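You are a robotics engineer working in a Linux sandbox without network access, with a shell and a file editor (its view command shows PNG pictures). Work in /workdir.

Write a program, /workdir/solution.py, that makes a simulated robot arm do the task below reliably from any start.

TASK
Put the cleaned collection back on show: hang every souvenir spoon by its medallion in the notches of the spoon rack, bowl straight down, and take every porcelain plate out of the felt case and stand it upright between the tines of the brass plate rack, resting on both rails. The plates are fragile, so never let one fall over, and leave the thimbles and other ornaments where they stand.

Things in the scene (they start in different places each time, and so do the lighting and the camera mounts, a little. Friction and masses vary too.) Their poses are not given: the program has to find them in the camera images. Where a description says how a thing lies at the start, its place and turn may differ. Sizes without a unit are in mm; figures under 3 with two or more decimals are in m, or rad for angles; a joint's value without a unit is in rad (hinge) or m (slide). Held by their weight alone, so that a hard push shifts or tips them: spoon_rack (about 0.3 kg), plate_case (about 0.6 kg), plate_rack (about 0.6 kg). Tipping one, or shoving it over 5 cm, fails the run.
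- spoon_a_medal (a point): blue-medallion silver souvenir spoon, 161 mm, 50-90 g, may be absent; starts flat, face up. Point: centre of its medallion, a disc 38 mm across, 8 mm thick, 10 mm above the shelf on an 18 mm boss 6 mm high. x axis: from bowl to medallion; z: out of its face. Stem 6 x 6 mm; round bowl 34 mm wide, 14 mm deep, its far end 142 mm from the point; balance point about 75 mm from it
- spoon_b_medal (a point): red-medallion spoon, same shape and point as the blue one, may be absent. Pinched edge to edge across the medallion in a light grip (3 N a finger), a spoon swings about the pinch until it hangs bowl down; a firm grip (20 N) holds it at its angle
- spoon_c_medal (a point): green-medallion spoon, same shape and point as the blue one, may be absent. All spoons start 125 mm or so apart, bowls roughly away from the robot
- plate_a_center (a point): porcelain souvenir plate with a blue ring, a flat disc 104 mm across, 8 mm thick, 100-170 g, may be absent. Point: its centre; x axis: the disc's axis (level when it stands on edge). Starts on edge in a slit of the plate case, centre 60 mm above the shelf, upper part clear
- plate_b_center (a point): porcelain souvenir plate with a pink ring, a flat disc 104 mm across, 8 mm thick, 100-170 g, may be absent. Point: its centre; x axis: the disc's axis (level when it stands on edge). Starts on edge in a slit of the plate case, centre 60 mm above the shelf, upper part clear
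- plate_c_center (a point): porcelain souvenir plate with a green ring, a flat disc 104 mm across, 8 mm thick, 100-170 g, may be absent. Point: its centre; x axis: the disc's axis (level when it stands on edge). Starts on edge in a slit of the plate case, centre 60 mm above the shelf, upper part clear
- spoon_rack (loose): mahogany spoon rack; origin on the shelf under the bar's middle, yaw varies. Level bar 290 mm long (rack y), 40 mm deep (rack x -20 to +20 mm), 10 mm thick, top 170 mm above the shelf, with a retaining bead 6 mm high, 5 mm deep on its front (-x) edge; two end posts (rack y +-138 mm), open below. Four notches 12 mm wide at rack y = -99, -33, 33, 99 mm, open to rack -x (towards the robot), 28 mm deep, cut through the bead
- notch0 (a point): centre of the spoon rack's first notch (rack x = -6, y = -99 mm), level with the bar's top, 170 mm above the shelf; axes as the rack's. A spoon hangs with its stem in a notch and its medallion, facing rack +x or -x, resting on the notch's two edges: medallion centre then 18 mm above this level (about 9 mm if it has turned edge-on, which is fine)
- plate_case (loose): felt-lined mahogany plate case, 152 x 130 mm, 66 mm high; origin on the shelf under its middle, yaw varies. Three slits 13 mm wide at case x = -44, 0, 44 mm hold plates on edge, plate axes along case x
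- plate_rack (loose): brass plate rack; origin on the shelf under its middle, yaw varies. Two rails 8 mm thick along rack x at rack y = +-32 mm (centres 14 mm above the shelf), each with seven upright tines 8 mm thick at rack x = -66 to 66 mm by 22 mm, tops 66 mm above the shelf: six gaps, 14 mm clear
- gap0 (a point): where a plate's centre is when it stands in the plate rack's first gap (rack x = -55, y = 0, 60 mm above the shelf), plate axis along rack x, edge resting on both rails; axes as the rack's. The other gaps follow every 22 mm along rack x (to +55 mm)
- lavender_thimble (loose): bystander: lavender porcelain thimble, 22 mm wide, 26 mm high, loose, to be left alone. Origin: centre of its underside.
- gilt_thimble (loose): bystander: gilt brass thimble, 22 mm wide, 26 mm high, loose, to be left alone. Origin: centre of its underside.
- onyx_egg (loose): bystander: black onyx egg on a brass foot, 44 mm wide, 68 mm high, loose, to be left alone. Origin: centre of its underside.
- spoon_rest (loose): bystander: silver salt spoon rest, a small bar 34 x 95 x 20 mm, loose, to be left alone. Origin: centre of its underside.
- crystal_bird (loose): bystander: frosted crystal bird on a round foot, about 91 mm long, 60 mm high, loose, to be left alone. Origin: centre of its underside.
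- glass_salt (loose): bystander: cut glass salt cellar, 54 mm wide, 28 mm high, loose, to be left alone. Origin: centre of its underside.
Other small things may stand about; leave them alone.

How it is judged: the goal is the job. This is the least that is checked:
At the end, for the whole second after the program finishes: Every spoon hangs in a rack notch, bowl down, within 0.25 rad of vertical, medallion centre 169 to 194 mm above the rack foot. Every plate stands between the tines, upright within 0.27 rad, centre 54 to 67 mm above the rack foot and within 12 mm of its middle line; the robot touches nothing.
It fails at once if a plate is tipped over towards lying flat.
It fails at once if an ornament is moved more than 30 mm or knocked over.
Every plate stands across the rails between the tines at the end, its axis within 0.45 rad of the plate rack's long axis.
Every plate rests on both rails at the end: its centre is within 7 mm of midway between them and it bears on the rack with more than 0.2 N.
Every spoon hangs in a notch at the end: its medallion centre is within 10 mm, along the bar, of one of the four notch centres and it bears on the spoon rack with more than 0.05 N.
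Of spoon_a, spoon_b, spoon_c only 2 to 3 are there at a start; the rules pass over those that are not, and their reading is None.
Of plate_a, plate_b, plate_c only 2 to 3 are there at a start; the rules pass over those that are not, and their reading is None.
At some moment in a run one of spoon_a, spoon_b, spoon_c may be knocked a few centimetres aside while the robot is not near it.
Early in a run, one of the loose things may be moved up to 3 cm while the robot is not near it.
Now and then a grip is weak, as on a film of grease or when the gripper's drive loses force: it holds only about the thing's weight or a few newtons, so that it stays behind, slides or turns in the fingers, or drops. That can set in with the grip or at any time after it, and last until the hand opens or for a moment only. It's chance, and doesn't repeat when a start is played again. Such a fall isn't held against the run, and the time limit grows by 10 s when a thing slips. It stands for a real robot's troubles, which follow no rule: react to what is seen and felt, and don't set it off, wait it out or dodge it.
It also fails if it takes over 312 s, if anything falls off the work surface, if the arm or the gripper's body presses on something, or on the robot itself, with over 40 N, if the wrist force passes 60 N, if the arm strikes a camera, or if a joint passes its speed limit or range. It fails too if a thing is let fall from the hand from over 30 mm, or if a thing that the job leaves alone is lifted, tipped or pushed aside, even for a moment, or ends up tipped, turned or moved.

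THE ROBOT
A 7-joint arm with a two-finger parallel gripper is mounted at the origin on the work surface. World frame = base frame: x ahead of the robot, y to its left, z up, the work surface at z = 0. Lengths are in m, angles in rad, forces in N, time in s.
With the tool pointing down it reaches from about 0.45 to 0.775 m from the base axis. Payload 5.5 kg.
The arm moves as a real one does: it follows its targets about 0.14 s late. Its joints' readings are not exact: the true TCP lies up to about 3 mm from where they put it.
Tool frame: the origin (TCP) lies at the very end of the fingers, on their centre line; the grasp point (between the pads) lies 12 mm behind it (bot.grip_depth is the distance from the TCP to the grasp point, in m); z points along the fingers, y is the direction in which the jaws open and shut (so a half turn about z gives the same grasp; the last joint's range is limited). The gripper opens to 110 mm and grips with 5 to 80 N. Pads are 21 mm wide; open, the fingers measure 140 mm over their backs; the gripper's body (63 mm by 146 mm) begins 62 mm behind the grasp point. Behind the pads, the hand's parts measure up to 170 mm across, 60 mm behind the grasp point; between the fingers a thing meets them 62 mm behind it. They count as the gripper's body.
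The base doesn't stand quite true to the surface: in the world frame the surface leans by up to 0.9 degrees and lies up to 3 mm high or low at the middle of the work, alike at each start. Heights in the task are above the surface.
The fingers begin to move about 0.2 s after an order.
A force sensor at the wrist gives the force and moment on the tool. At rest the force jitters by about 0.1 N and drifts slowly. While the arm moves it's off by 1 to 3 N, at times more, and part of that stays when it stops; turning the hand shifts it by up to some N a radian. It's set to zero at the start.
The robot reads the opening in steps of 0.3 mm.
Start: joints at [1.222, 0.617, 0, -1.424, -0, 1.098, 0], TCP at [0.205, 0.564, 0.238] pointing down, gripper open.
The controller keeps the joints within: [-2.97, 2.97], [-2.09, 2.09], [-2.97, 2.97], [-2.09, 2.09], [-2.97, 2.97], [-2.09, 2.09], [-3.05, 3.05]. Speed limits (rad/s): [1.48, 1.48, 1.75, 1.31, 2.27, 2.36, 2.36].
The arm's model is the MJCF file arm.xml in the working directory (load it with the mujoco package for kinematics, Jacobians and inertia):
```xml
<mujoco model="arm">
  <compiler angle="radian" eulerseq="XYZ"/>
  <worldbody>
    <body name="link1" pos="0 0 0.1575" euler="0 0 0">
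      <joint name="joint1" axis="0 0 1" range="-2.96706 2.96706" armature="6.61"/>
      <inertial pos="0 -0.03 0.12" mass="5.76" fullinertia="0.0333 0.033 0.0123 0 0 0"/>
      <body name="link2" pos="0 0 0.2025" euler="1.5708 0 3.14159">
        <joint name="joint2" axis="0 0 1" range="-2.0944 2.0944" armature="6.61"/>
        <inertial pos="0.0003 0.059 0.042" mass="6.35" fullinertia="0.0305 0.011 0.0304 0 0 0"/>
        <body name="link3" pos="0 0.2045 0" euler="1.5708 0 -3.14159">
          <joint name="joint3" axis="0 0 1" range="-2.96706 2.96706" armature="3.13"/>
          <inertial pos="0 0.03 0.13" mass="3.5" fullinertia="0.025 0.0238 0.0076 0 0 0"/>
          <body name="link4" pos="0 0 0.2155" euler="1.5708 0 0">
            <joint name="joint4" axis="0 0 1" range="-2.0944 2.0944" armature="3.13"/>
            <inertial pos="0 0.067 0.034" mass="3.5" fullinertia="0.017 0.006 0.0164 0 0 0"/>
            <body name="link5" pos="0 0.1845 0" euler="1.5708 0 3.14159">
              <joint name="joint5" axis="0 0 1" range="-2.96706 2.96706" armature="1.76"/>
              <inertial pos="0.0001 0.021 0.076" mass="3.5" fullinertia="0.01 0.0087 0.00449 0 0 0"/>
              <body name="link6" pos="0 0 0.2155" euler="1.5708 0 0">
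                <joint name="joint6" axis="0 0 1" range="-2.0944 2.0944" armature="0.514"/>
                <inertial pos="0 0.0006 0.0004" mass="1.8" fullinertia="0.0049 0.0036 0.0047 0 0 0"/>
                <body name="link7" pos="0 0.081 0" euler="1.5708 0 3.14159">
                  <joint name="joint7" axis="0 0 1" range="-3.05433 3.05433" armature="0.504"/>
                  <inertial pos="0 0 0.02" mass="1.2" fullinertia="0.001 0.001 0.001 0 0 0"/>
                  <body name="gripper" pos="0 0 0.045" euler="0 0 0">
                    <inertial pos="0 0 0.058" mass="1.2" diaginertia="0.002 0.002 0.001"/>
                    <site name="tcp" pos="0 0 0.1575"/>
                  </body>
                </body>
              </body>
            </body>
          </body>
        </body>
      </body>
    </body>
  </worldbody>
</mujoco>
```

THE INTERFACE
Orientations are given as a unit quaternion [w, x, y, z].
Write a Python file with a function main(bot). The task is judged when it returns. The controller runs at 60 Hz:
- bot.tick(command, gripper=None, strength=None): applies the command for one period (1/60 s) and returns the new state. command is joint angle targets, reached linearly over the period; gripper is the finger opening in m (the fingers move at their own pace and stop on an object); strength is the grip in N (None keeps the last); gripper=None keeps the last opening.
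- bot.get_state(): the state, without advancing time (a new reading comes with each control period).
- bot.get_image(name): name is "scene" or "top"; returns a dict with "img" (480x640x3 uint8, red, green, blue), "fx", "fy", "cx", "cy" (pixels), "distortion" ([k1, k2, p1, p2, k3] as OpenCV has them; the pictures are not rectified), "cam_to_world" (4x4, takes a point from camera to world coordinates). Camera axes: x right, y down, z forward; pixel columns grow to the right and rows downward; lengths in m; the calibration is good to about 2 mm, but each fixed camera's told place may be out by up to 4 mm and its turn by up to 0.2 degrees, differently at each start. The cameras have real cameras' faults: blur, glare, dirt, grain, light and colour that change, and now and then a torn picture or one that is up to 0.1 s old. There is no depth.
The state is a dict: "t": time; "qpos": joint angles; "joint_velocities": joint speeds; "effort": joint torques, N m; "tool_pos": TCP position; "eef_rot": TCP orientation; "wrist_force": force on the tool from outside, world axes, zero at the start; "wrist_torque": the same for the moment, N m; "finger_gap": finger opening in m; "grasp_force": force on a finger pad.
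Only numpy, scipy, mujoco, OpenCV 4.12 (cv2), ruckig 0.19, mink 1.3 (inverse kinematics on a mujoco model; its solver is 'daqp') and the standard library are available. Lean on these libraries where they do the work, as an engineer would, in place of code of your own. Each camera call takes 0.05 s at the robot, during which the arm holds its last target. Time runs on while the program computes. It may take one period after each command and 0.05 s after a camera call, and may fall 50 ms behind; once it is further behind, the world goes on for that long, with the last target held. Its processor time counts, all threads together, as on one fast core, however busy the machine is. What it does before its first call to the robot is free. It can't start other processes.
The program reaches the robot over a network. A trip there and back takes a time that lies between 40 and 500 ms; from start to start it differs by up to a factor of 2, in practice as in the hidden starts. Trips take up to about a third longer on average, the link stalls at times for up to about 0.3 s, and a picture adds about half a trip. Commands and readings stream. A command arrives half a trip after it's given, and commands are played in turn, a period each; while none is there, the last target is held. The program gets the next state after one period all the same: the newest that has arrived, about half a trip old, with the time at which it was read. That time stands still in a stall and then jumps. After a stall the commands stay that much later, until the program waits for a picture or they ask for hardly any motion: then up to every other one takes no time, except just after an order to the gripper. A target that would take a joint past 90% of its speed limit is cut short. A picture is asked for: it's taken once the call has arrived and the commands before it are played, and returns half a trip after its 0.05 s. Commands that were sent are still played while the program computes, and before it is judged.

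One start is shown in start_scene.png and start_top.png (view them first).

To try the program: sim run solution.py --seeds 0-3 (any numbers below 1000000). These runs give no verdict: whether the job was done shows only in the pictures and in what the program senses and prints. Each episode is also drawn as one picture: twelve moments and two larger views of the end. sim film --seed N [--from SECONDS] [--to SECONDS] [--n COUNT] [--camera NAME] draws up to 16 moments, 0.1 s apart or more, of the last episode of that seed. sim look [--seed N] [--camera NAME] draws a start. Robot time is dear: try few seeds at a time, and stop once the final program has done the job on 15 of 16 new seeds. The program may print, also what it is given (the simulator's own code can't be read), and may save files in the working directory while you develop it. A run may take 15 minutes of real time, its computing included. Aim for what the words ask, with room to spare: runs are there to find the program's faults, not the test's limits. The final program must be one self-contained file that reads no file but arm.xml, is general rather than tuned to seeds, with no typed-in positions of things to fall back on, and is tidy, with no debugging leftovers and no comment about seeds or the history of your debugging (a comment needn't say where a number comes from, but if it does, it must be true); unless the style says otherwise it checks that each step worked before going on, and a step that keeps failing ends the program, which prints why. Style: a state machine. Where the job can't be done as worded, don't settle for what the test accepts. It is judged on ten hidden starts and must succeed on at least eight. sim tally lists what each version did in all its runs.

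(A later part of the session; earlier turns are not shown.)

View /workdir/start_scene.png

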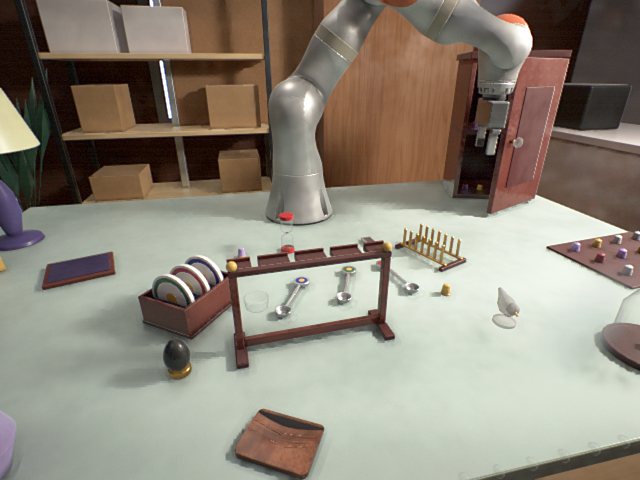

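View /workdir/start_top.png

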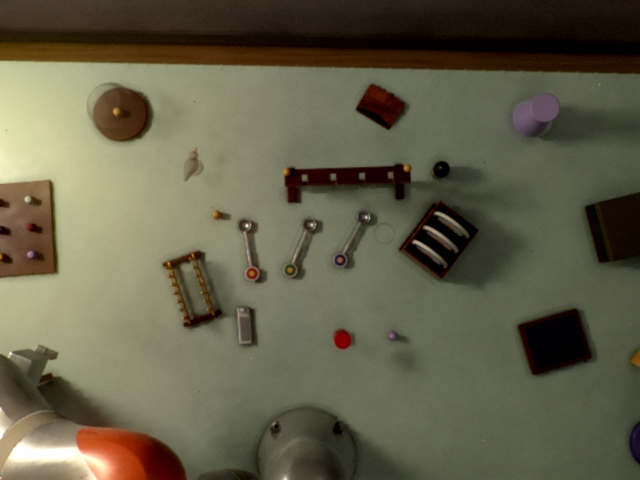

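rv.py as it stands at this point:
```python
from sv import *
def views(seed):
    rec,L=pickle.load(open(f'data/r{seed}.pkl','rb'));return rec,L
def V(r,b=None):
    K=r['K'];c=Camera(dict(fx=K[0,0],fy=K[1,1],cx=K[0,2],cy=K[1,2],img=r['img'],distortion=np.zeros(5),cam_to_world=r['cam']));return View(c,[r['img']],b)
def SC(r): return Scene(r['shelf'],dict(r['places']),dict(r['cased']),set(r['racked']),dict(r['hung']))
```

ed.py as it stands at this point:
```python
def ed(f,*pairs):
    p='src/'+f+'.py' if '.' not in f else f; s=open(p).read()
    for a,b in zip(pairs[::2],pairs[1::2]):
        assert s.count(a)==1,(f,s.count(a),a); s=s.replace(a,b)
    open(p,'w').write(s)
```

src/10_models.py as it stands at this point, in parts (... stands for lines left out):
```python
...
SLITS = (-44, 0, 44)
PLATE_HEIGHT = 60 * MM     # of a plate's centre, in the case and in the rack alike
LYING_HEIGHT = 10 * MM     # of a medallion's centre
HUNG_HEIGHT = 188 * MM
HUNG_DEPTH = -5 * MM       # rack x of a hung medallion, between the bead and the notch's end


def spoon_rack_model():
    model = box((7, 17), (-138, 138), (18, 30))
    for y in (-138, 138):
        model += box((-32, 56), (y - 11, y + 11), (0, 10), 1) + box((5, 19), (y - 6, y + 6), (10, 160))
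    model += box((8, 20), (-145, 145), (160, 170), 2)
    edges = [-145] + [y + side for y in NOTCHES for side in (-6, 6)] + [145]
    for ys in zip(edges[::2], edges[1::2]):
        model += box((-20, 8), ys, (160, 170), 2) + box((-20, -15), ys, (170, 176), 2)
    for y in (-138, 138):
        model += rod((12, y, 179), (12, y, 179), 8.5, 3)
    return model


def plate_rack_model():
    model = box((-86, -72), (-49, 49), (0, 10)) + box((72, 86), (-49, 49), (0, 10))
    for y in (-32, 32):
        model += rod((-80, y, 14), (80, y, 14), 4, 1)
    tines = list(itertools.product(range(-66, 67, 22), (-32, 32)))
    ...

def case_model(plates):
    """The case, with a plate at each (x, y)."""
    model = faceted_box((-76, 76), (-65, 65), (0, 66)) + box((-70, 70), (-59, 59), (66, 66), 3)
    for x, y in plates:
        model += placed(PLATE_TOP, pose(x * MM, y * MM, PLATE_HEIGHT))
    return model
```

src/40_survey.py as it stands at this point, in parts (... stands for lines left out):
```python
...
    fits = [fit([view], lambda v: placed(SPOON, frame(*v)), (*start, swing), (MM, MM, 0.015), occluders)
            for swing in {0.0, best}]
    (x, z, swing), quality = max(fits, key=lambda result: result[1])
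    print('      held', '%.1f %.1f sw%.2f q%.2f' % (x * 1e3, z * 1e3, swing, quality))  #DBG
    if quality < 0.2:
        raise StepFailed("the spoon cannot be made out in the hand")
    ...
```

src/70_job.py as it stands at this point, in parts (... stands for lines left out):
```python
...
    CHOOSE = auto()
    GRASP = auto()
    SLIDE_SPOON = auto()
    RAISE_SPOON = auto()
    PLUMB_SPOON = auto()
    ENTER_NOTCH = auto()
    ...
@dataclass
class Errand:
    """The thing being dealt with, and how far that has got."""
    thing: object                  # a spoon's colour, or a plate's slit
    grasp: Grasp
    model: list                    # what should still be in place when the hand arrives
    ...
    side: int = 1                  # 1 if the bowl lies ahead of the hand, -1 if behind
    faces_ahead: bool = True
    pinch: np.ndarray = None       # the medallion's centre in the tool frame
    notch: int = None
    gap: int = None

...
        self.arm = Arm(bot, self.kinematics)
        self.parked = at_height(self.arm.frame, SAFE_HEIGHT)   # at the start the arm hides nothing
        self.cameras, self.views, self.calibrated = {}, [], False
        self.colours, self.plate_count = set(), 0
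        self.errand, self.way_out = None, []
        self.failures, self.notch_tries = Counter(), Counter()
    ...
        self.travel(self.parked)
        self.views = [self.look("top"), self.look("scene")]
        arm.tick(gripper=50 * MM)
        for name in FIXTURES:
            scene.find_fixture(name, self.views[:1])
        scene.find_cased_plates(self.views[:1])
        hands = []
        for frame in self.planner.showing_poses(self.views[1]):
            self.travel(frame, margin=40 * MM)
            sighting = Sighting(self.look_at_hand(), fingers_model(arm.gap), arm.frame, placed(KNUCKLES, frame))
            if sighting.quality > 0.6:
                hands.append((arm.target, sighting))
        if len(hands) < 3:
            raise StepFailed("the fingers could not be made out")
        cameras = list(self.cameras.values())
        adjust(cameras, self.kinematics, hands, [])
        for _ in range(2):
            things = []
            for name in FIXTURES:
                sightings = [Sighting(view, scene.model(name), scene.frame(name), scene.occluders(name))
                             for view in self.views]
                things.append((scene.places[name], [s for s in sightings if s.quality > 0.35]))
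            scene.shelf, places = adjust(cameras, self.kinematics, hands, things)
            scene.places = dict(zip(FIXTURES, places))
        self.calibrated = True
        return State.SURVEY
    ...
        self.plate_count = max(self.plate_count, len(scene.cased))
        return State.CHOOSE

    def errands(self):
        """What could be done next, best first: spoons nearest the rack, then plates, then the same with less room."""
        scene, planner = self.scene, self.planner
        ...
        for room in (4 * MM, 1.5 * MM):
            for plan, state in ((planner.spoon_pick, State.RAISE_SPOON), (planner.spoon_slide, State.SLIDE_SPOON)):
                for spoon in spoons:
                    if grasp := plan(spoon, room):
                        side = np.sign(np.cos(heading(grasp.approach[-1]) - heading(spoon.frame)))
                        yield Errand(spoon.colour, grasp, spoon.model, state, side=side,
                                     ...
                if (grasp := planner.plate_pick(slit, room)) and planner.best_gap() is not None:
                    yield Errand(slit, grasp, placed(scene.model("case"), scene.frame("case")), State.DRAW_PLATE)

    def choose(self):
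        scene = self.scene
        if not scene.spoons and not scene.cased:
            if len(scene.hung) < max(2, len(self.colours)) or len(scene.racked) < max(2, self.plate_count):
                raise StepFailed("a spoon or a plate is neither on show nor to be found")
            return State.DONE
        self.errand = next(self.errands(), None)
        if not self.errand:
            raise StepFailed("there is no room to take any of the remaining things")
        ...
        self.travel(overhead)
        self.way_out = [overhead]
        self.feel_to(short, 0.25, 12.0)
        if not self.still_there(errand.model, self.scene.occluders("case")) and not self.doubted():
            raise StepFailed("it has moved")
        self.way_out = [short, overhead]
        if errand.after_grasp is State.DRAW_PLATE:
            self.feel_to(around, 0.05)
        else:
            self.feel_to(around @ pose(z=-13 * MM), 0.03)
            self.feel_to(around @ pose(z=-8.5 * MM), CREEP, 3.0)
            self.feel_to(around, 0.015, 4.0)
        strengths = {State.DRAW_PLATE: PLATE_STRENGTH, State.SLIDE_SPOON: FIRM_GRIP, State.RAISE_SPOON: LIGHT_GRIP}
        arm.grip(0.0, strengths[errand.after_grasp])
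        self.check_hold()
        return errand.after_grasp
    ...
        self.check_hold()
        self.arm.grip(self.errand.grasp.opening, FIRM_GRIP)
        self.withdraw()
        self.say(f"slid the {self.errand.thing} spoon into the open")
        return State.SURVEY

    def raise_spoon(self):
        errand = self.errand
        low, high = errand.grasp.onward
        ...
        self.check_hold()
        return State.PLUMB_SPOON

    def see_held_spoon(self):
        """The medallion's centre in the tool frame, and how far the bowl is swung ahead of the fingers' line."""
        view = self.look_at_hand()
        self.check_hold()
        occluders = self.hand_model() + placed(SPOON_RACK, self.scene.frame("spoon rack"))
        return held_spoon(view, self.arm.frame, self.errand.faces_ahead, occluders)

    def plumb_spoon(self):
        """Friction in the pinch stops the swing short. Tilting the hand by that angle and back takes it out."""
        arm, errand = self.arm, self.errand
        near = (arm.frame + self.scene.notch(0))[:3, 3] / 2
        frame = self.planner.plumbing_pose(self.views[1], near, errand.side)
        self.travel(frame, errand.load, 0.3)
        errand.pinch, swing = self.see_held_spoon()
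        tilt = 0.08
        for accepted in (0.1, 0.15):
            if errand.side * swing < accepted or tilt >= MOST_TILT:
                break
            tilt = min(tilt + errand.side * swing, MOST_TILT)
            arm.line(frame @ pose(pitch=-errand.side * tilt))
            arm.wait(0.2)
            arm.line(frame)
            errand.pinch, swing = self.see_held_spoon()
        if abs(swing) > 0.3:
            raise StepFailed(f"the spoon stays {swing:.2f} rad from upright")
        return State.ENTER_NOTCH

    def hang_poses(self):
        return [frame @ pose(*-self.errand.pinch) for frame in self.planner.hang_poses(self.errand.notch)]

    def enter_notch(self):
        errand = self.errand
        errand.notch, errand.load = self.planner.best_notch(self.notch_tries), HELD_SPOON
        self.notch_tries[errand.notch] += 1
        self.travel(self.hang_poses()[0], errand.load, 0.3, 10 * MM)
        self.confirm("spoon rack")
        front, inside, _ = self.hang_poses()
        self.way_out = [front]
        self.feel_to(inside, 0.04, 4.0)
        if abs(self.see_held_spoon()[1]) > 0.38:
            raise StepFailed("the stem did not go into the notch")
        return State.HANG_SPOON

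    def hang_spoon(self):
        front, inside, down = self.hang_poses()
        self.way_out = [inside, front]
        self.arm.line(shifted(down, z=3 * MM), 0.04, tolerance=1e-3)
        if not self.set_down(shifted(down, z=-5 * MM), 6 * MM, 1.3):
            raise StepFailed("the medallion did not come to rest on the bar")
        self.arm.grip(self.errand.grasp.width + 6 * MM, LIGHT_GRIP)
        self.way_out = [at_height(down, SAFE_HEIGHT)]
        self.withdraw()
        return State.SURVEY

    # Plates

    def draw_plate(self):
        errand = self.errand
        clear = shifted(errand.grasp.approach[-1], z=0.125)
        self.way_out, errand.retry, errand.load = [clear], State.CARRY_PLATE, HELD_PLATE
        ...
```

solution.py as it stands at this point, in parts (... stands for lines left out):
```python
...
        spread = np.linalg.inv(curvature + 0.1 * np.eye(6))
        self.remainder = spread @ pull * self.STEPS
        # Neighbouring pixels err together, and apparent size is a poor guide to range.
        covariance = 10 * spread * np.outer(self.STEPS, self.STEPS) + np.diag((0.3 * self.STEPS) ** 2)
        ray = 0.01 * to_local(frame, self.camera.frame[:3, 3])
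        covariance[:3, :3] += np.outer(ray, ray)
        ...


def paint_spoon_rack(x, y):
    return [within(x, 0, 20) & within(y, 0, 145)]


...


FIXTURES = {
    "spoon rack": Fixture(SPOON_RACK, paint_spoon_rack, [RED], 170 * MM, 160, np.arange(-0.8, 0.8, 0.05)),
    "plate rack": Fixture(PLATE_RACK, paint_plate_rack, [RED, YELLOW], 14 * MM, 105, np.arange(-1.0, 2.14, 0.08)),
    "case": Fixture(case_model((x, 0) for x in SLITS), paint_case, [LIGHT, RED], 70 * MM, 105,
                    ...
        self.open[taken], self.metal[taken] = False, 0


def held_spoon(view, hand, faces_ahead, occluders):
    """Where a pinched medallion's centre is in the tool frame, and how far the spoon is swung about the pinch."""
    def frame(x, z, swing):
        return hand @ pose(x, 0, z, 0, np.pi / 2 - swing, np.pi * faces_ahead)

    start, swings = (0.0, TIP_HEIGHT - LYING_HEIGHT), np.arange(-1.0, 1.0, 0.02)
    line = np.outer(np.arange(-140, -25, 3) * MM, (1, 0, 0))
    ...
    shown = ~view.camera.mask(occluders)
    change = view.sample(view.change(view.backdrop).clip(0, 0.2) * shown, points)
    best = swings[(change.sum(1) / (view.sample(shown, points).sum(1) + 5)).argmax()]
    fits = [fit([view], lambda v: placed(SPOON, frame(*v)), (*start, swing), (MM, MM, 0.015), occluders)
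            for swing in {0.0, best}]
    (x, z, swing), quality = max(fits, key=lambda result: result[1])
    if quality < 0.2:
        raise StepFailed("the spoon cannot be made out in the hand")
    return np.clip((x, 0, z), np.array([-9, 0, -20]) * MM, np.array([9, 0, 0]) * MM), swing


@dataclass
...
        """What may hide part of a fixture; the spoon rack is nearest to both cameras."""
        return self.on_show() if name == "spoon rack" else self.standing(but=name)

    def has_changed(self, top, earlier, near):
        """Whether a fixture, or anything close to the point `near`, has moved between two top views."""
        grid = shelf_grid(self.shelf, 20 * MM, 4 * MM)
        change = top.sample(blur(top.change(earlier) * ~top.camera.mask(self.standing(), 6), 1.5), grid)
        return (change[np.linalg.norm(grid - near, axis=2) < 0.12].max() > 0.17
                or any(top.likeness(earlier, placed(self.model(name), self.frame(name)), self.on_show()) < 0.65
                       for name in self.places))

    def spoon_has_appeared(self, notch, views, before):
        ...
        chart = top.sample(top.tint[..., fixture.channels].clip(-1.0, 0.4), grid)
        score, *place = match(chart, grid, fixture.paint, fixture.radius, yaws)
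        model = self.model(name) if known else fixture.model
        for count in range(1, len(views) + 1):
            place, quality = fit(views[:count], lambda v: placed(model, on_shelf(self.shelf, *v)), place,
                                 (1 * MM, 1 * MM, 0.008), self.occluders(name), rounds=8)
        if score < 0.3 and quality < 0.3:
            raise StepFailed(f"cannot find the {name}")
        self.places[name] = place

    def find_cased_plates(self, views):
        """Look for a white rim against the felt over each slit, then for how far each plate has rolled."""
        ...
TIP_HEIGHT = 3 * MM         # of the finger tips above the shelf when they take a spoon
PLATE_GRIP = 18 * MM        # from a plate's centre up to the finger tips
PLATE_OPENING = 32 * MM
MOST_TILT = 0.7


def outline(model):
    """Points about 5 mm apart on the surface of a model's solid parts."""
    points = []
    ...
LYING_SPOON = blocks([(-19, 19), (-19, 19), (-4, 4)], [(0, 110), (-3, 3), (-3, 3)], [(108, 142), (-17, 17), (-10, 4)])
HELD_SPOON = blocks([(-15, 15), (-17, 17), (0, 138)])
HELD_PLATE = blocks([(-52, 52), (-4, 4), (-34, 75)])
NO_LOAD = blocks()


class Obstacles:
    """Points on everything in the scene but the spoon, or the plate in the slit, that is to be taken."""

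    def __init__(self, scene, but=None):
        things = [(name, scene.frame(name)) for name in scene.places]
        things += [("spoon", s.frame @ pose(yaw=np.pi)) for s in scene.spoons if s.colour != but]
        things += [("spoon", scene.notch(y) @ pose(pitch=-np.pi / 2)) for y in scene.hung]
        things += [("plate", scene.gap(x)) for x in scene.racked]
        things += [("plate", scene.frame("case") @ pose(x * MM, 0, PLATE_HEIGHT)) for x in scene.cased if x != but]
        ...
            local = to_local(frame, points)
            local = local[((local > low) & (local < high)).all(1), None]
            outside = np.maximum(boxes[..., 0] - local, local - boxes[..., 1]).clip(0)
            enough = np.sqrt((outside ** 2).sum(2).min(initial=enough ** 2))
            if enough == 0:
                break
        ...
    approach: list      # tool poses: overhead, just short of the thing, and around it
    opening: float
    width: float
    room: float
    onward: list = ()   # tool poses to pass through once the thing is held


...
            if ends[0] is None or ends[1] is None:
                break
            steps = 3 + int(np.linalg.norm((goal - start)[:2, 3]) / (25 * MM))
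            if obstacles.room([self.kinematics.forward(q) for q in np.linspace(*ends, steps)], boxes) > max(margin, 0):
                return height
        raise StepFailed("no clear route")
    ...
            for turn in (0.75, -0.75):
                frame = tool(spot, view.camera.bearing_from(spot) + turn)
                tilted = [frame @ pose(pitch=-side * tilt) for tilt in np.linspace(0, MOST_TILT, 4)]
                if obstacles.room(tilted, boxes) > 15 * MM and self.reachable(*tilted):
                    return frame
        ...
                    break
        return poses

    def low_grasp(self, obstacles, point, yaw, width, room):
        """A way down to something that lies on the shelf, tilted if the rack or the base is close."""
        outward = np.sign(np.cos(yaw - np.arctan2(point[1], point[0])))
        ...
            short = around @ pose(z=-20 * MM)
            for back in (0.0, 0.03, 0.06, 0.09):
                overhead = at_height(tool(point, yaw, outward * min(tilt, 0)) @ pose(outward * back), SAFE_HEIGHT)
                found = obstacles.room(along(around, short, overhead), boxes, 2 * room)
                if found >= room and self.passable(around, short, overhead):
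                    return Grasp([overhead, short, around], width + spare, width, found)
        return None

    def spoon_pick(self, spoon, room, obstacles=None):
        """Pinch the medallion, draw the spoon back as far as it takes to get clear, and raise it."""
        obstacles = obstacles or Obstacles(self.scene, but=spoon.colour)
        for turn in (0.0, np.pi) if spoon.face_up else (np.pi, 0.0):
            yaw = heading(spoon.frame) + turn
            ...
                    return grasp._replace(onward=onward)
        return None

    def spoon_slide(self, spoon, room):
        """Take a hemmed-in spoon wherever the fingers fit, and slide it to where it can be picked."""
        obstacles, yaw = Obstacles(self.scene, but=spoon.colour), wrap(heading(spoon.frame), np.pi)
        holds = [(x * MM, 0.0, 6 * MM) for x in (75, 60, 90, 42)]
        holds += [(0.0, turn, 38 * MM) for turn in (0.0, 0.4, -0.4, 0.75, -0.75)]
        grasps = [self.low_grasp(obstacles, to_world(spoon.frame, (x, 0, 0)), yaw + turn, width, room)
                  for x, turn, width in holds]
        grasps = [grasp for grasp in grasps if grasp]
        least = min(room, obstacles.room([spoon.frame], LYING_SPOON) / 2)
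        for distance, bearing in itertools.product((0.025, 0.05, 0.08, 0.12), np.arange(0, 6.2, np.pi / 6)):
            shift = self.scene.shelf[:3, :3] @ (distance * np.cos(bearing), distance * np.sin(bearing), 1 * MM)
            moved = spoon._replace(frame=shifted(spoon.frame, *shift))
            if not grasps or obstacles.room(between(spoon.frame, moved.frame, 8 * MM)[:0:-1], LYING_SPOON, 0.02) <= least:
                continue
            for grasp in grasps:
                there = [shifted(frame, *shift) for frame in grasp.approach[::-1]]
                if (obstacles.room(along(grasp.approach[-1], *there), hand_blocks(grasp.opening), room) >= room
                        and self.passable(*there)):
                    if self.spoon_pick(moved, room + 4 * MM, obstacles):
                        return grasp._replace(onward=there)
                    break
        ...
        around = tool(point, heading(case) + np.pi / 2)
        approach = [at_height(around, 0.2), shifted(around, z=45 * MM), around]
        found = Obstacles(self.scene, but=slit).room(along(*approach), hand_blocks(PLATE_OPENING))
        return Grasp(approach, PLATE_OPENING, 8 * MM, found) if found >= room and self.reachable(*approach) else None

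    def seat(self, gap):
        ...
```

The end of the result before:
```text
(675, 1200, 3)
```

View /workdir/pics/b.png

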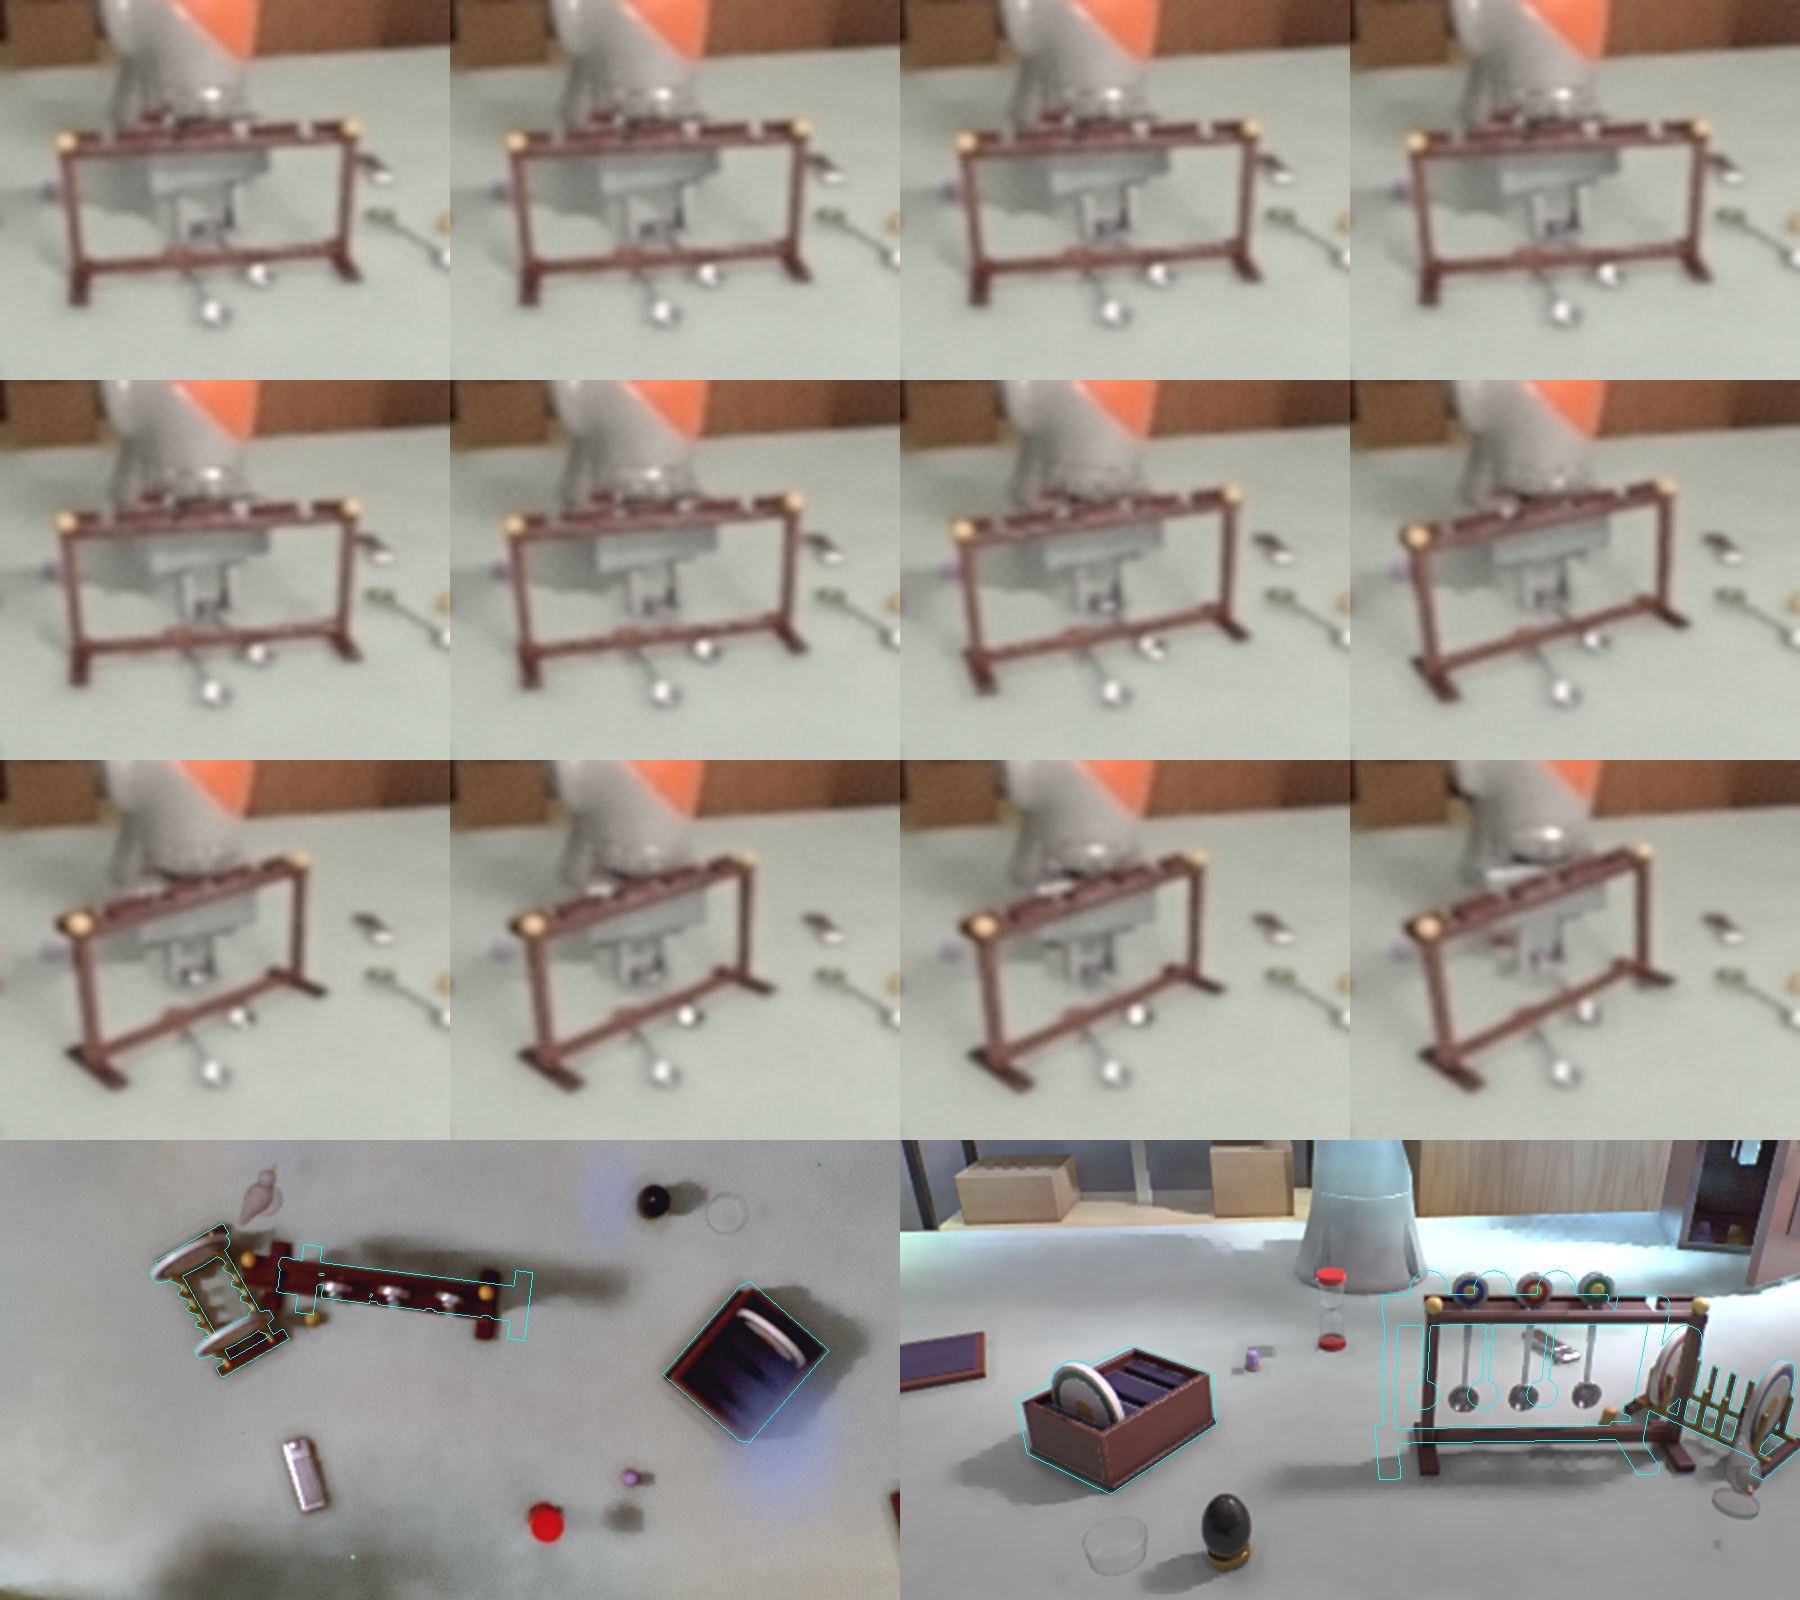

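```bash
cd /workdir; export OMP_NUM_THREADS=1 OPENBLAS_NUM_THREADS=1; cat > d2.py <<'E'
from rv import *
o=[]
for seed in range(48):
    sc=pickle.load(open(f'data/sc{seed}.pkl','rb'))
    for s in sc.spoons:
        b=to_local(sc.frame('spoon rack'),to_world(s.frame,(.125,0,0)))*1e3
        if abs(b[1])<135 and b[0]>-40:o.append((round(b[0]),round(b[1]),seed))
print(sorted(o))
np.set_printoptions(precision=1)
def srack(d):
    fx0,fx1,fw,fh,px0,px1,pw,sx0,sx1,sz0,sz1,bx,bz,br,e=d; m=box((sx0,sx1),(-138,138),(sz0,sz1))+box((sx0,sx1),(-138,138),(sz1,sz1),1)
    for y in(-138,138): m+=box((fx0,fx1),(y-fw,y+fw),(0,fh))+box((fx0,fx1),(y-fw,y+fw),(fh,fh),1)+box((px0,px1),(y-pw,y+pw),(fh,160))
    m+=box((8+e,20-e),(-145+e,145-e),(160+e,170-e),2)
    E=[-145]+[y+s for y in(-99,-33,33,99) for s in(-6,6)]+[145]
    for a,b in zip(E[::2],E[1::2]): m+=box((-20+e,9),(a+e,b-e),(160+e,170-e),2)+box((-20+e,-15),(a+e,b-e),(169,176-e),4)
    for y in(-138,138): m+=rod((bx,y,bz),(bx,y,bz),br,3)
    return m
def case(d,pl):
    a,b,h,A,B,H,fa,fb=d
    m=box((-A,A),(-B,B),(0,H),8)+faceted_box((-a,a),(-b,b),(H,h))+box((-fa,fa),(-fb,fb),(h,h),3)
    for x,y in pl: m+=placed(PLATE_TOP,pose(x*MM,y*MM,.06))
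    return m
for seed in (2,4,23):
    rec,L=views(seed);vs=[V(r) for r in rec if r['st']=='survey'][:2];sc=SC([r for r in rec if r['st']=='choose'][0])
    print(fit(vs,lambda r:placed(srack(r[4:]),sc.frame('spoon rack')@pose(*r[:4]*1e-3)),[0,0,0,0,-32,56,11,10,5,19,6,7,17,18,30,12,179,8.5,.3],[1,1,1,8]+[.8]*14+[.4],(),25))
    print(fit(vs,lambda r:placed(case(r[4:12],r[12:].reshape(3,2)),sc.frame('case')@pose(*r[:4]*1e-3)),[0,0,0,0,75,64,66,77,66,6,70,59,-44,0,0,0,44,0],[1,1,1,8]+[1]*14,(),25))
E
python d2.py
```

```text
[(-33, -65, 37), (-31, 74, 42), (-30, 12, 27), (-24, 60, 11), (-20, 57, 3), (-19, 11, 16), (35, -55, 43), (36, 26, 33), (38, -31, 32), (42, 45, 1), (44, -75, 19), (46, 19, 8), (105, -12, 1)]
(array([ -0.4,   0.2,  -0.5,  -1.2, -32.1,  54.9,  12.4,   8.8,   4.3,  17.9,   5.6,   7.1,  20.1,  17.2,  29. ,  12.5, 178.7,   9. ,   0.7]), np.float64(0.8626333373394096))
(array([  0.6,   0.1,  -0.5,   3.4,  75.2,  58.9,  66.9,  75.2,  64.4,   8.4,  71.8,  56.4, -45.2,  -0.2,  -0.8,   0.1,  43.8,   0.1]), np.float64(0.8621009679149269))
(array([ -0.5,   0.1,  -0.3,  -2.7, -31.9,  55.5,  10.9,  10. ,   5.5,  17.4,   5.9,   8. ,  18.2,  15.8,  29.5,  11.7, 178.4,   8.6,   0.7]), np.float64(0.8587558669963113))
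(array([  0.1,   0.4,  -1.1,   7.4,  75.5,  59.1,  67.2,  75.8,  64.4,   6.7,  71.1,  55.1, -44.6,   1.9,   0.4,  -0.3,  43.7,  -0.5]), np.float64(0.8480198958136967))
(array([ -0.5,   0.4,  -0.6,  -1.3, -34.4,  54.8,  11.8,   9.3,   3.4,  19.3,   5.3,   8. ,  18.5,  15.7,  29.4,  11.3, 177.9,   8.2,   0.6]), np.float64(0.7177282808929173))
(array([  1.9,   1.3,  -2.1,   6.2,  74.7,  58.7,  67.8,  85. ,  61.2,   2.5,  70.4,  51.3, -46.9,  -3.7,  -2. ,  -2.4,  40.9,  -2.7]), np.float64(0.8776077506012142))
```

```bash
cd /workdir; export OMP_NUM_THREADS=1 OPENBLAS_NUM_THREADS=1; python - <<'E'
from ed import ed
s=open('src/10_models.py').read()
a=s.index("def spoon_rack_model");b=s.index("def plate_rack_model")
s=s[:a]+'''def spoon_rack_model():
    """Stretcher, feet, posts, notched bar and knobs; the bar is drawn as slim as blur makes it look."""
    model = box((7, 18), (-138, 138), (15.5, 29)) + box((7, 18), (-138, 138), (29, 29), 1)
    for y in (-138, 138):
        foot = (-32, 55), (y - 11.5, y + 11.5)
        model += box(*foot, (0, 9.5)) + box(*foot, (9.5, 9.5), 1) + box((5, 18), (y - 5.6, y + 5.6), (9.5, 160))
    model += box((8.6, 19.4), (-144.4, 144.4), (160.6, 169.4), 2)
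    edges = [-144.4] + [y + side for y in NOTCHES for side in (-6.6, 6.6)] + [144.4]
    for ys in zip(edges[::2], edges[1::2]):
        model += box((-19.4, 9), ys, (160.6, 169.4), 2) + box((-19.4, -15), ys, (169, 175.4), 4)
    for y in (-138, 138):
        model += rod((12, y, 178.4), (12, y, 178.4), 8.6, 3)
    return model


'''+s[b:]
open('src/10_models.py','w').write(s)
ed('10_models','''    model = faceted_box((-76, 76), (-65, 65), (0, 66)) + box((-70, 70), (-59, 59), (66, 66), 3)
''','''    model = box((-75.5, 75.5), (-64.5, 64.5), (0, 8), 8) + faceted_box((-75.5, 75.5), (-59, 59), (8, 66))
    model += box((-71, 71), (-55, 55), (66, 66), 3)
''','HUNG_HEIGHT = 188 * MM\n','BAR_HEIGHT = 170 * MM\nHUNG_HEIGHT = 188 * MM\n')
ed('30_calib','np.diag((0.3 * self.STEPS) ** 2)','np.diag([0.35 * MM] * 3 + [0.006] * 3) ** 2')
ed('40_survey','''    return [within(x, 0, 20) & within(y, 0, 145)]''','''    return [within(x, 0, 20) & within(y, 0, 145), 2.0 * (np.hypot(x - 13, np.abs(y) - 139) < 9)]''','paint_spoon_rack, [RED]','paint_spoon_rack, [RED, YELLOW]',
'''        for count in range(1, len(views) + 1):
            place, quality = fit(views[:count], lambda v: placed(model, on_shelf(self.shelf, *v)), place,
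                                 (1 * MM, 1 * MM, 0.008), self.occluders(name), rounds=8)
''','''
        def refine(start, count):
            return fit(views[:count], lambda v: placed(model, on_shelf(self.shelf, *v)), start,
                       (1 * MM, 1 * MM, 0.008), self.occluders(name), rounds=8)

        starts = [place, self.places[name]] if known else [place]
        place, quality = max((refine(start, 1) for start in starts), key=lambda result: result[1])
''','self.places[name] = place\n','self.places[name] = refine(place, len(views))[0]\n',
'''    def has_changed''','''    def has_moved(self, name, top, earlier):
        return top.likeness(earlier, placed(self.model(name), self.frame(name)), self.on_show()) < 0.75

    def has_changed''','''any(top.likeness(earlier, placed(self.model(name), self.frame(name)), self.on_show()) < 0.65
                       for name in self.places))''','any(self.has_moved(name, top, earlier) for name in self.places))',
'''and how far the spoon is swung about the pinch."""
    def frame(x, z, swing):
        return hand @ pose(x, 0, z, 0, np.pi / 2 - swing, np.pi * faces_ahead)
''','''and the spoon's angles to the fingers:
    its swing about the pinch and its lean towards a finger."""
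    def frame(x, z, swing, lean=0.0):
        return hand @ pose(x, 0, z, pitch=np.pi / 2 - swing) @ pose(yaw=lean, roll=np.pi * faces_ahead)
''','(*start, swing), (MM, MM, 0.015), occluders)\n            for swing in {0.0, best}]','(*start, swing, 0.0), (MM, MM, 0.015, 0.012), occluders)\n            for swing in [best] + [guess for guess in guesses if abs(guess - best) > 0.06]]','(x, z, swing), quality','(x, z, swing, lean), quality',
'* MM), swing\n','* MM), swing, lean\n','faces_ahead, occluders):','faces_ahead, occluders, guesses):','sw%.2f q','sw%.2f ln%.2f q','swing, quality))','swing, lean, quality))')
ed('60_plan','''    def __init__(self, scene, but=None):
        things = [(name, scene.frame(name)) for name in scene.places]''','''    def __init__(self, scene, but=None):
        things = [(name, scene.frame(name)) for name in scene.places if name != but]''','for y in scene.hung]','for y in scene.hung if but != "spoon rack"]',
'but the spoon, or the plate in the slit, that is to be taken.','but the thing to be taken: a colour, a slit or a fixture\'s name.',
'NO_LOAD = blocks()\n','''RACK_FRAME = blocks([(-33, 57), (126, 150), (0, 12)], [(-33, 57), (-150, -126), (0, 12)],
                    [(5, 19), (-145, 145), (22, 160)], [(-20, 20), (-145, 145), (160, 176)])
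NO_LOAD = blocks()
''','MOST_TILT = 0.7\n','MOST_TILT = 0.7\nSTRETCHER = 12 * MM         # rack x of the spoon rack\'s low rail, which a stem passes under but a bowl does not\nRACK_SHIFT = 40 * MM        # the spoon rack may be at most 50 mm from where it started\n',
'''    def low_grasp''','''    def overhead_showing_poses(self, top):
        """Poses, from right to left, in which the hand is tilted so that the top view shows the fingers."""
        spots, poses = spots_at(SAFE_HEIGHT + 0.02), []
        penalty = 0.5 * self.busyness(top, spots, (55, 55))
        anchors = [self.scene.frame(name)[:3, 3] for name in self.scene.places]
        for anchor in sorted(anchors, key=lambda point: point[1]):
            for spot in spots[np.argsort(np.linalg.norm((spots - anchor)[:, :2], axis=1) + penalty)]:
                frame = tool(spot, np.arctan2(spot[1], spot[0]) + np.pi / 2, 1.0 + 0.6 * spot[1])
                if self.reachable(frame):
                    poses.append(frame)
                    break
        return poses

    def low_grasp''',
'''    def spoon_slide(self, spoon, room):
        """Take a hemmed-in spoon wherever the fingers fit, and slide it to where it can be picked."""
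''','''    def bowl_depth(self, spoon):
        return to_local(self.scene.frame("spoon rack"), to_world(spoon.frame, (125 * MM, 0, 0)))[0]

    def trapped(self, spoon):
        """Whether a spoon lies under the stretcher with its bowl on the far side."""
        medallion, bowl = to_local(self.scene.frame("spoon rack"), to_world(spoon.frame, [(0, 0, 0), (0.125, 0, 0)]))
        return (medallion[0] < STRETCHER < bowl[0]
                and abs(np.interp(STRETCHER, (medallion[0], bowl[0]), (medallion[1], bowl[1]))) < 138 * MM)

    def spoon_draw(self, spoon, room):
        """Slide a trapped spoon until its bowl meets the stretcher, so that the rack need not move far."""
        excess, inward = self.bowl_depth(spoon) - STRETCHER - 21 * MM, -self.scene.frame("spoon rack")[:3, 0]
        if excess < 4 * MM:
            return None
        across = np.cross(self.scene.shelf[:3, 2], inward)
        shifts = [excess * (inward + k * across) for k in (0.0, 0.4, -0.4, 0.8, -0.8)]
        return self.sliding_grasp(spoon, room, shifts, lambda moved: True)

    def rack_shift(self, goal, room):
        """Take the spoon rack by the middle of its bar and lift it over to the pose `goal`."""
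        rack, obstacles = self.scene.frame("spoon rack"), Obstacles(self.scene, but="spoon rack")
        hold = tool((0, 0, BAR_HEIGHT - 15 * MM), np.pi / 2)
        for aside in (0, 8, -8, 16, -16):
            there = goal @ pose(y=aside * MM)
            if obstacles.room(between(rack, there, 8 * MM)[2:], RACK_FRAME) >= room:
                approach = [at_height(rack @ hold, SAFE_HEIGHT), shifted(rack @ hold, z=30 * MM), rack @ hold]
                return Grasp(approach, 56 * MM, 40 * MM, [there @ hold])
        return None

    def spoon_slide(self, spoon, room):
        """Slide a hemmed-in spoon to where it can be picked."""
        shifts = [self.scene.shelf[:3, :3] @ (distance * np.cos(bearing), distance * np.sin(bearing), 1 * MM)
                  for distance in (0.025, 0.05, 0.08, 0.12) for bearing in np.arange(12) * np.pi / 6]
        return self.sliding_grasp(spoon, room, shifts, lambda moved: self.spoon_pick(moved, room + 4 * MM))

    def sliding_grasp(self, spoon, room, shifts, will_do):
        """Take a spoon wherever the fingers fit, for the first of the shifts that is clear and will do."""
''','''        for distance, bearing in itertools.product((0.025, 0.05, 0.08, 0.12), np.arange(0, 6.2, np.pi / 6)):
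            shift = self.scene.shelf[:3, :3] @ (distance * np.cos(bearing), distance * np.sin(bearing), 1 * MM)
''','        for shift in shifts if grasps else ():\n','if not grasps or obstacles','if obstacles','if self.spoon_pick(moved, room + 4 * MM, obstacles):','if will_do(moved):',
'spoon, room, obstacles=None)','spoon, room)','obstacles = obstacles or Obs','obstacles = Obs',
'''        least = min(room, obstacles.room([spoon.frame], LYING_SPOON) / 2)
''','''        body = LYING_SPOON[:1] if self.trapped(spoon) else LYING_SPOON
        least = min(room, obstacles.room([spoon.frame], body) / 2)
''','[:0:-1], LYING_SPOON, 0.02)','[:0:-1], body, 0.02)',
'    room: float\n','','''                found = obstacles.room(along(around, short, overhead), boxes, 2 * room)
                if found >= room and self''','''                clear = obstacles.room(along(around, short, overhead), boxes, 2 * room) >= room
                if clear and self''','width, found)','width)','8 * MM, found) if','8 * MM) if',
'''            enough = np.sqrt((outside ** 2).sum(2).min(initial=enough ** 2))''','''            enough = min(enough, np.sqrt((outside ** 2).sum(2).min(initial=1.0)))''')
s=open('src/70_job.py').read()
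a=s.index("    def errands");b=s.index("    def choose")
s=s[:a]+'''    def errands(self, room):
        """What could be done next with that much room to spare, best first; the grasp is None if it cannot."""
        scene, planner, rack = self.scene, self.planner, self.scene.frame("spoon rack")
        spoons = sorted(scene.spoons, key=planner.bowl_depth, reverse=True)
        trapped = [spoon for spoon in spoons if planner.trapped(spoon)]
        free = [spoon for spoon in spoons if not planner.trapped(spoon)]
        at_home = np.linalg.norm((rack - self.rack_home)[:3, 3]) < RACK_SHIFT / 2

        def spoon_errand(spoon, plan, state):
            grasp = plan(spoon, room)
            ahead = grasp and np.cos(heading(grasp.approach[-1]) - heading(spoon.frame)) > 0
            return Errand(spoon.colour, grasp, spoon.model, state, side=1 if ahead else -1,
                          faces_ahead=ahead == spoon.face_up)

        def rack_errand():
            grasp = planner.rack_shift(self.rack_home @ pose(RACK_SHIFT * at_home), room)
            return Errand("spoon rack", grasp, placed(SPOON_RACK, rack), State.SHIFT_RACK)

        yield from (spoon_errand(spoon, planner.spoon_draw, State.SLIDE_SPOON) for spoon in trapped)
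        if trapped and at_home and planner.bowl_depth(trapped[0]) < RACK_SHIFT:
            yield rack_errand()
        yield from (spoon_errand(spoon, planner.spoon_pick, State.RAISE_SPOON) for spoon in free)
        yield from (spoon_errand(spoon, planner.spoon_slide, State.SLIDE_SPOON) for spoon in free)
        if trapped:
            yield rack_errand()
        if scene.cased and planner.best_gap() is not None:
            case = placed(scene.model("case"), scene.frame("case"))
            yield from (Errand(slit, planner.plate_pick(slit, room), case, State.DRAW_PLATE) for slit in scene.cased)

'''+s[b:]
a=s.index("    def hang_poses");b=s.index("    # Plates")
s=s[:a]+'''    def hang_poses(self):
        """Tool poses in front of the notch, in it, and let down; the hand leans so that the spoon does not."""
        grip = pose(roll=-self.errand.lean) @ pose(*-self.errand.pinch)
        return [frame @ grip for frame in self.planner.hang_poses(self.errand.notch)]

    def enter_notch(self):
        errand = self.errand
        errand.notch, errand.load = self.planner.best_notch(self.notch_tries), HELD_SPOON
        self.notch_tries[errand.notch] += 1
        self.travel(self.hang_poses()[0], errand.load, 0.3, 10 * MM)
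        self.confirm("spoon rack")
        front, inside, _ = self.hang_poses()
        self.way_out = [front]
        self.feel_to(inside, 0.04, 4.0)
        if abs(self.see_held_spoon()[1]) > 0.38:
            raise StepFailed("the stem did not go into the notch")
        return State.HANG_SPOON

    def hang_spoon(self):
        front, inside, down = self.hang_poses()
        self.way_out = [inside, front]
        self.arm.line(shifted(down, z=3.5 * MM), 0.04, tolerance=1e-3)
        bead = self.scene.notch(self.errand.notch)[2, 3] - HUNG_HEIGHT + BAR_HEIGHT + 6 * MM
        if not self.set_down(at_height(down, min(bead, down[2, 3] - 3 * MM)), 5 * MM, 1.3):
            raise StepFailed("the medallion did not come to rest on the bar")
        self.arm.grip(self.errand.grasp.width + 6 * MM, LIGHT_GRIP)
        self.way_out = [at_height(down, SAFE_HEIGHT)]
        self.withdraw()
        return State.SURVEY

'''+s[b:]
open('src/70_job.py','w').write(s)
ed('70_job','    RAISE_SPOON = auto()','    SHIFT_RACK = auto()\n    RAISE_SPOON = auto()',"a spoon's colour, or a plate's slit","a spoon's colour, a plate's slit or a fixture's name",
'    notch: int = None','    lean: float = 0.0\n    notch: int = None',
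'self.errand = next(self.errands(), None)','self.errand = next((e for room in (4 * MM, 1.5 * MM) for e in self.errands(room) if e.grasp), None)',
'self.colours, self.plate_count = set(), 0','self.colours, self.plate_count, self.rack_home = set(), 0, None',
'''        for frame in self.planner.showing_poses(self.views[1]):
            self.travel(frame, margin=40 * MM)
            sighting = Sighting(self.look_at_hand(), fingers_model(arm.gap), arm.frame, placed(KNUCKLES, frame))
            if sighting.quality > 0.6:
                hands.append((arm.target, sighting))
        if len(hands) < 3:
''','''        for name, backdrop, poses in (("scene", self.views[1], self.planner.showing_poses),
                                      ("top", self.views[0], self.planner.overhead_showing_poses)):
            for frame in poses(backdrop):
                self.travel(frame, margin=40 * MM)
                view = self.look(name, backdrop=backdrop)
                sighting = Sighting(view, fingers_model(arm.gap), arm.frame, placed(KNUCKLES + HAND, frame))
                if sighting.quality > 0.55:
                    hands.append((arm.target, sighting))
        if len(hands) < 4:
''','''        for name in FIXTURES:
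            scene.find_fixture(name, self.views)
''','''        for name in FIXTURES:
            if self.rack_home is None or self.views[0].likeness(
                    before[0], placed(scene.model(name), scene.frame(name)), scene.on_show()) < 0.95:
                scene.find_fixture(name, self.views)
        if self.rack_home is None:
            self.rack_home = scene.frame("spoon rack")
''','''        if not self.still_there(errand.model, self.scene.occluders("case")) and''','''        occluders = self.scene.occluders("spoon rack" if errand.after_grasp is State.SHIFT_RACK else "case")
        if not self.still_there(errand.model, occluders) and''',
'if errand.after_grasp is State.DRAW_PLATE:','if errand.after_grasp in (State.DRAW_PLATE, State.SHIFT_RACK):',
'''State.SLIDE_SPOON: FIRM_GRIP, State.RAISE_SPOON: LIGHT_GRIP}
        arm.grip(0.0, strengths[errand.after_grasp])''','''State.RAISE_SPOON: LIGHT_GRIP}
        arm.grip(0.0, strengths.get(errand.after_grasp, FIRM_GRIP))''','spoon into the open','spoon to where it has more room',
'''    def raise_spoon''','''    def shift_rack(self):
        """Lift the spoon rack's stretcher over the bowl of a trapped spoon."""
        there, = self.errand.grasp.onward
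        self.feel_to(shifted(self.arm.frame, z=6 * MM), 0.03, 12.0)
        self.way_out = [at_height(there, SAFE_HEIGHT)]
        self.arm.line(shifted(there, z=6 * MM), 0.04, tolerance=1e-3)
        if not self.set_down(shifted(there, z=-3 * MM), 5 * MM, 2.5):
            raise StepFailed("the spoon rack did not come to rest on the shelf")
        self.arm.grip(self.errand.grasp.opening, FIRM_GRIP)
        self.withdraw()
        self.say("moved the spoon rack to free a spoon that lay under it")
        return State.SURVEY

    def raise_spoon''','''    def see_held_spoon(self):
        """The medallion's centre in the tool frame, and how far the bowl is swung ahead of the fingers' line."""
''','''    def see_held_spoon(self, guesses=(0.0,)):
''','self.errand.faces_ahead, occluders)','self.errand.faces_ahead, occluders, guesses)',
'''        errand.pinch, swing = self.see_held_spoon()
        tilt = 0.08
''','''        errand.pinch, swing, lean = self.see_held_spoon(errand.side * np.array([0.05, 0.25, 0.45]))
        tilt = 0.08
''','            errand.pinch, swing = self','            errand.pinch, swing, lean = self','tilt = min(tilt + errand.side * swing, MOST_TILT)','tilt = np.clip(tilt + errand.side * swing, 0.36, MOST_TILT)',
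'''rad from upright")
''','''rad from upright")
        errand.lean = np.clip(lean - np.clip(lean, -0.04, 0.04), -0.15, 0.15)
''','(0.1, 0.15)','(0.12, 0.15)')
ed('dev.txt',"pickle.dump((j.rec,np.array(LOG)),open(fn,'wb'))","pickle.dump(([r for i,r in enumerate(j.rec) if r['st']!='choose' or i<16][:70],np.float32(LOG)),open(fn,'wb'))","[:70]","[:66]")
E
python - <<'E'
from rv import *
# lean sign check: spoon direction after the compensating roll should be vertical
h=tool((0,0,0),0)@pose(roll=-.1);print((h@pose(pitch=np.pi/2)@pose(yaw=.1))[:3,0])
rec,L=views(5);vs=[V(r) for r in rec if r['st']=='survey'][:2];sc=SC(rec[-1]);sc.find_spoons(vs,set())
for r in [r for r in rec if r['st'] in('plumb_spoon','enter_notch')][:5]:
    held_spoon(V(r,vs[1]),r['hand'],True,placed(fingers_model(.038)+HAND,r['hand'])+placed(SPOON_RACK,sc.frame('spoon rack')),(0,.25))
cv2.imwrite('pics/b.png',cv2.resize(overlay(sc,vs[0])[300:620,270:850],None,fx=2,fy=2))
E
```

View /workdir/pics/b.png

```text
[-0. -0.  1.]
      held 5.1 -7.7 sw0.27 ln-0.07 q0.82
      held 5.1 -8.0 sw0.27 ln-0.07 q0.80
      held 5.0 -8.1 sw-0.09 ln-0.06 q0.87
      held 4.8 -8.1 sw-0.09 ln-0.06 q0.83
      held 4.1 -8.7 sw-0.08 ln-0.06 q0.74
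```

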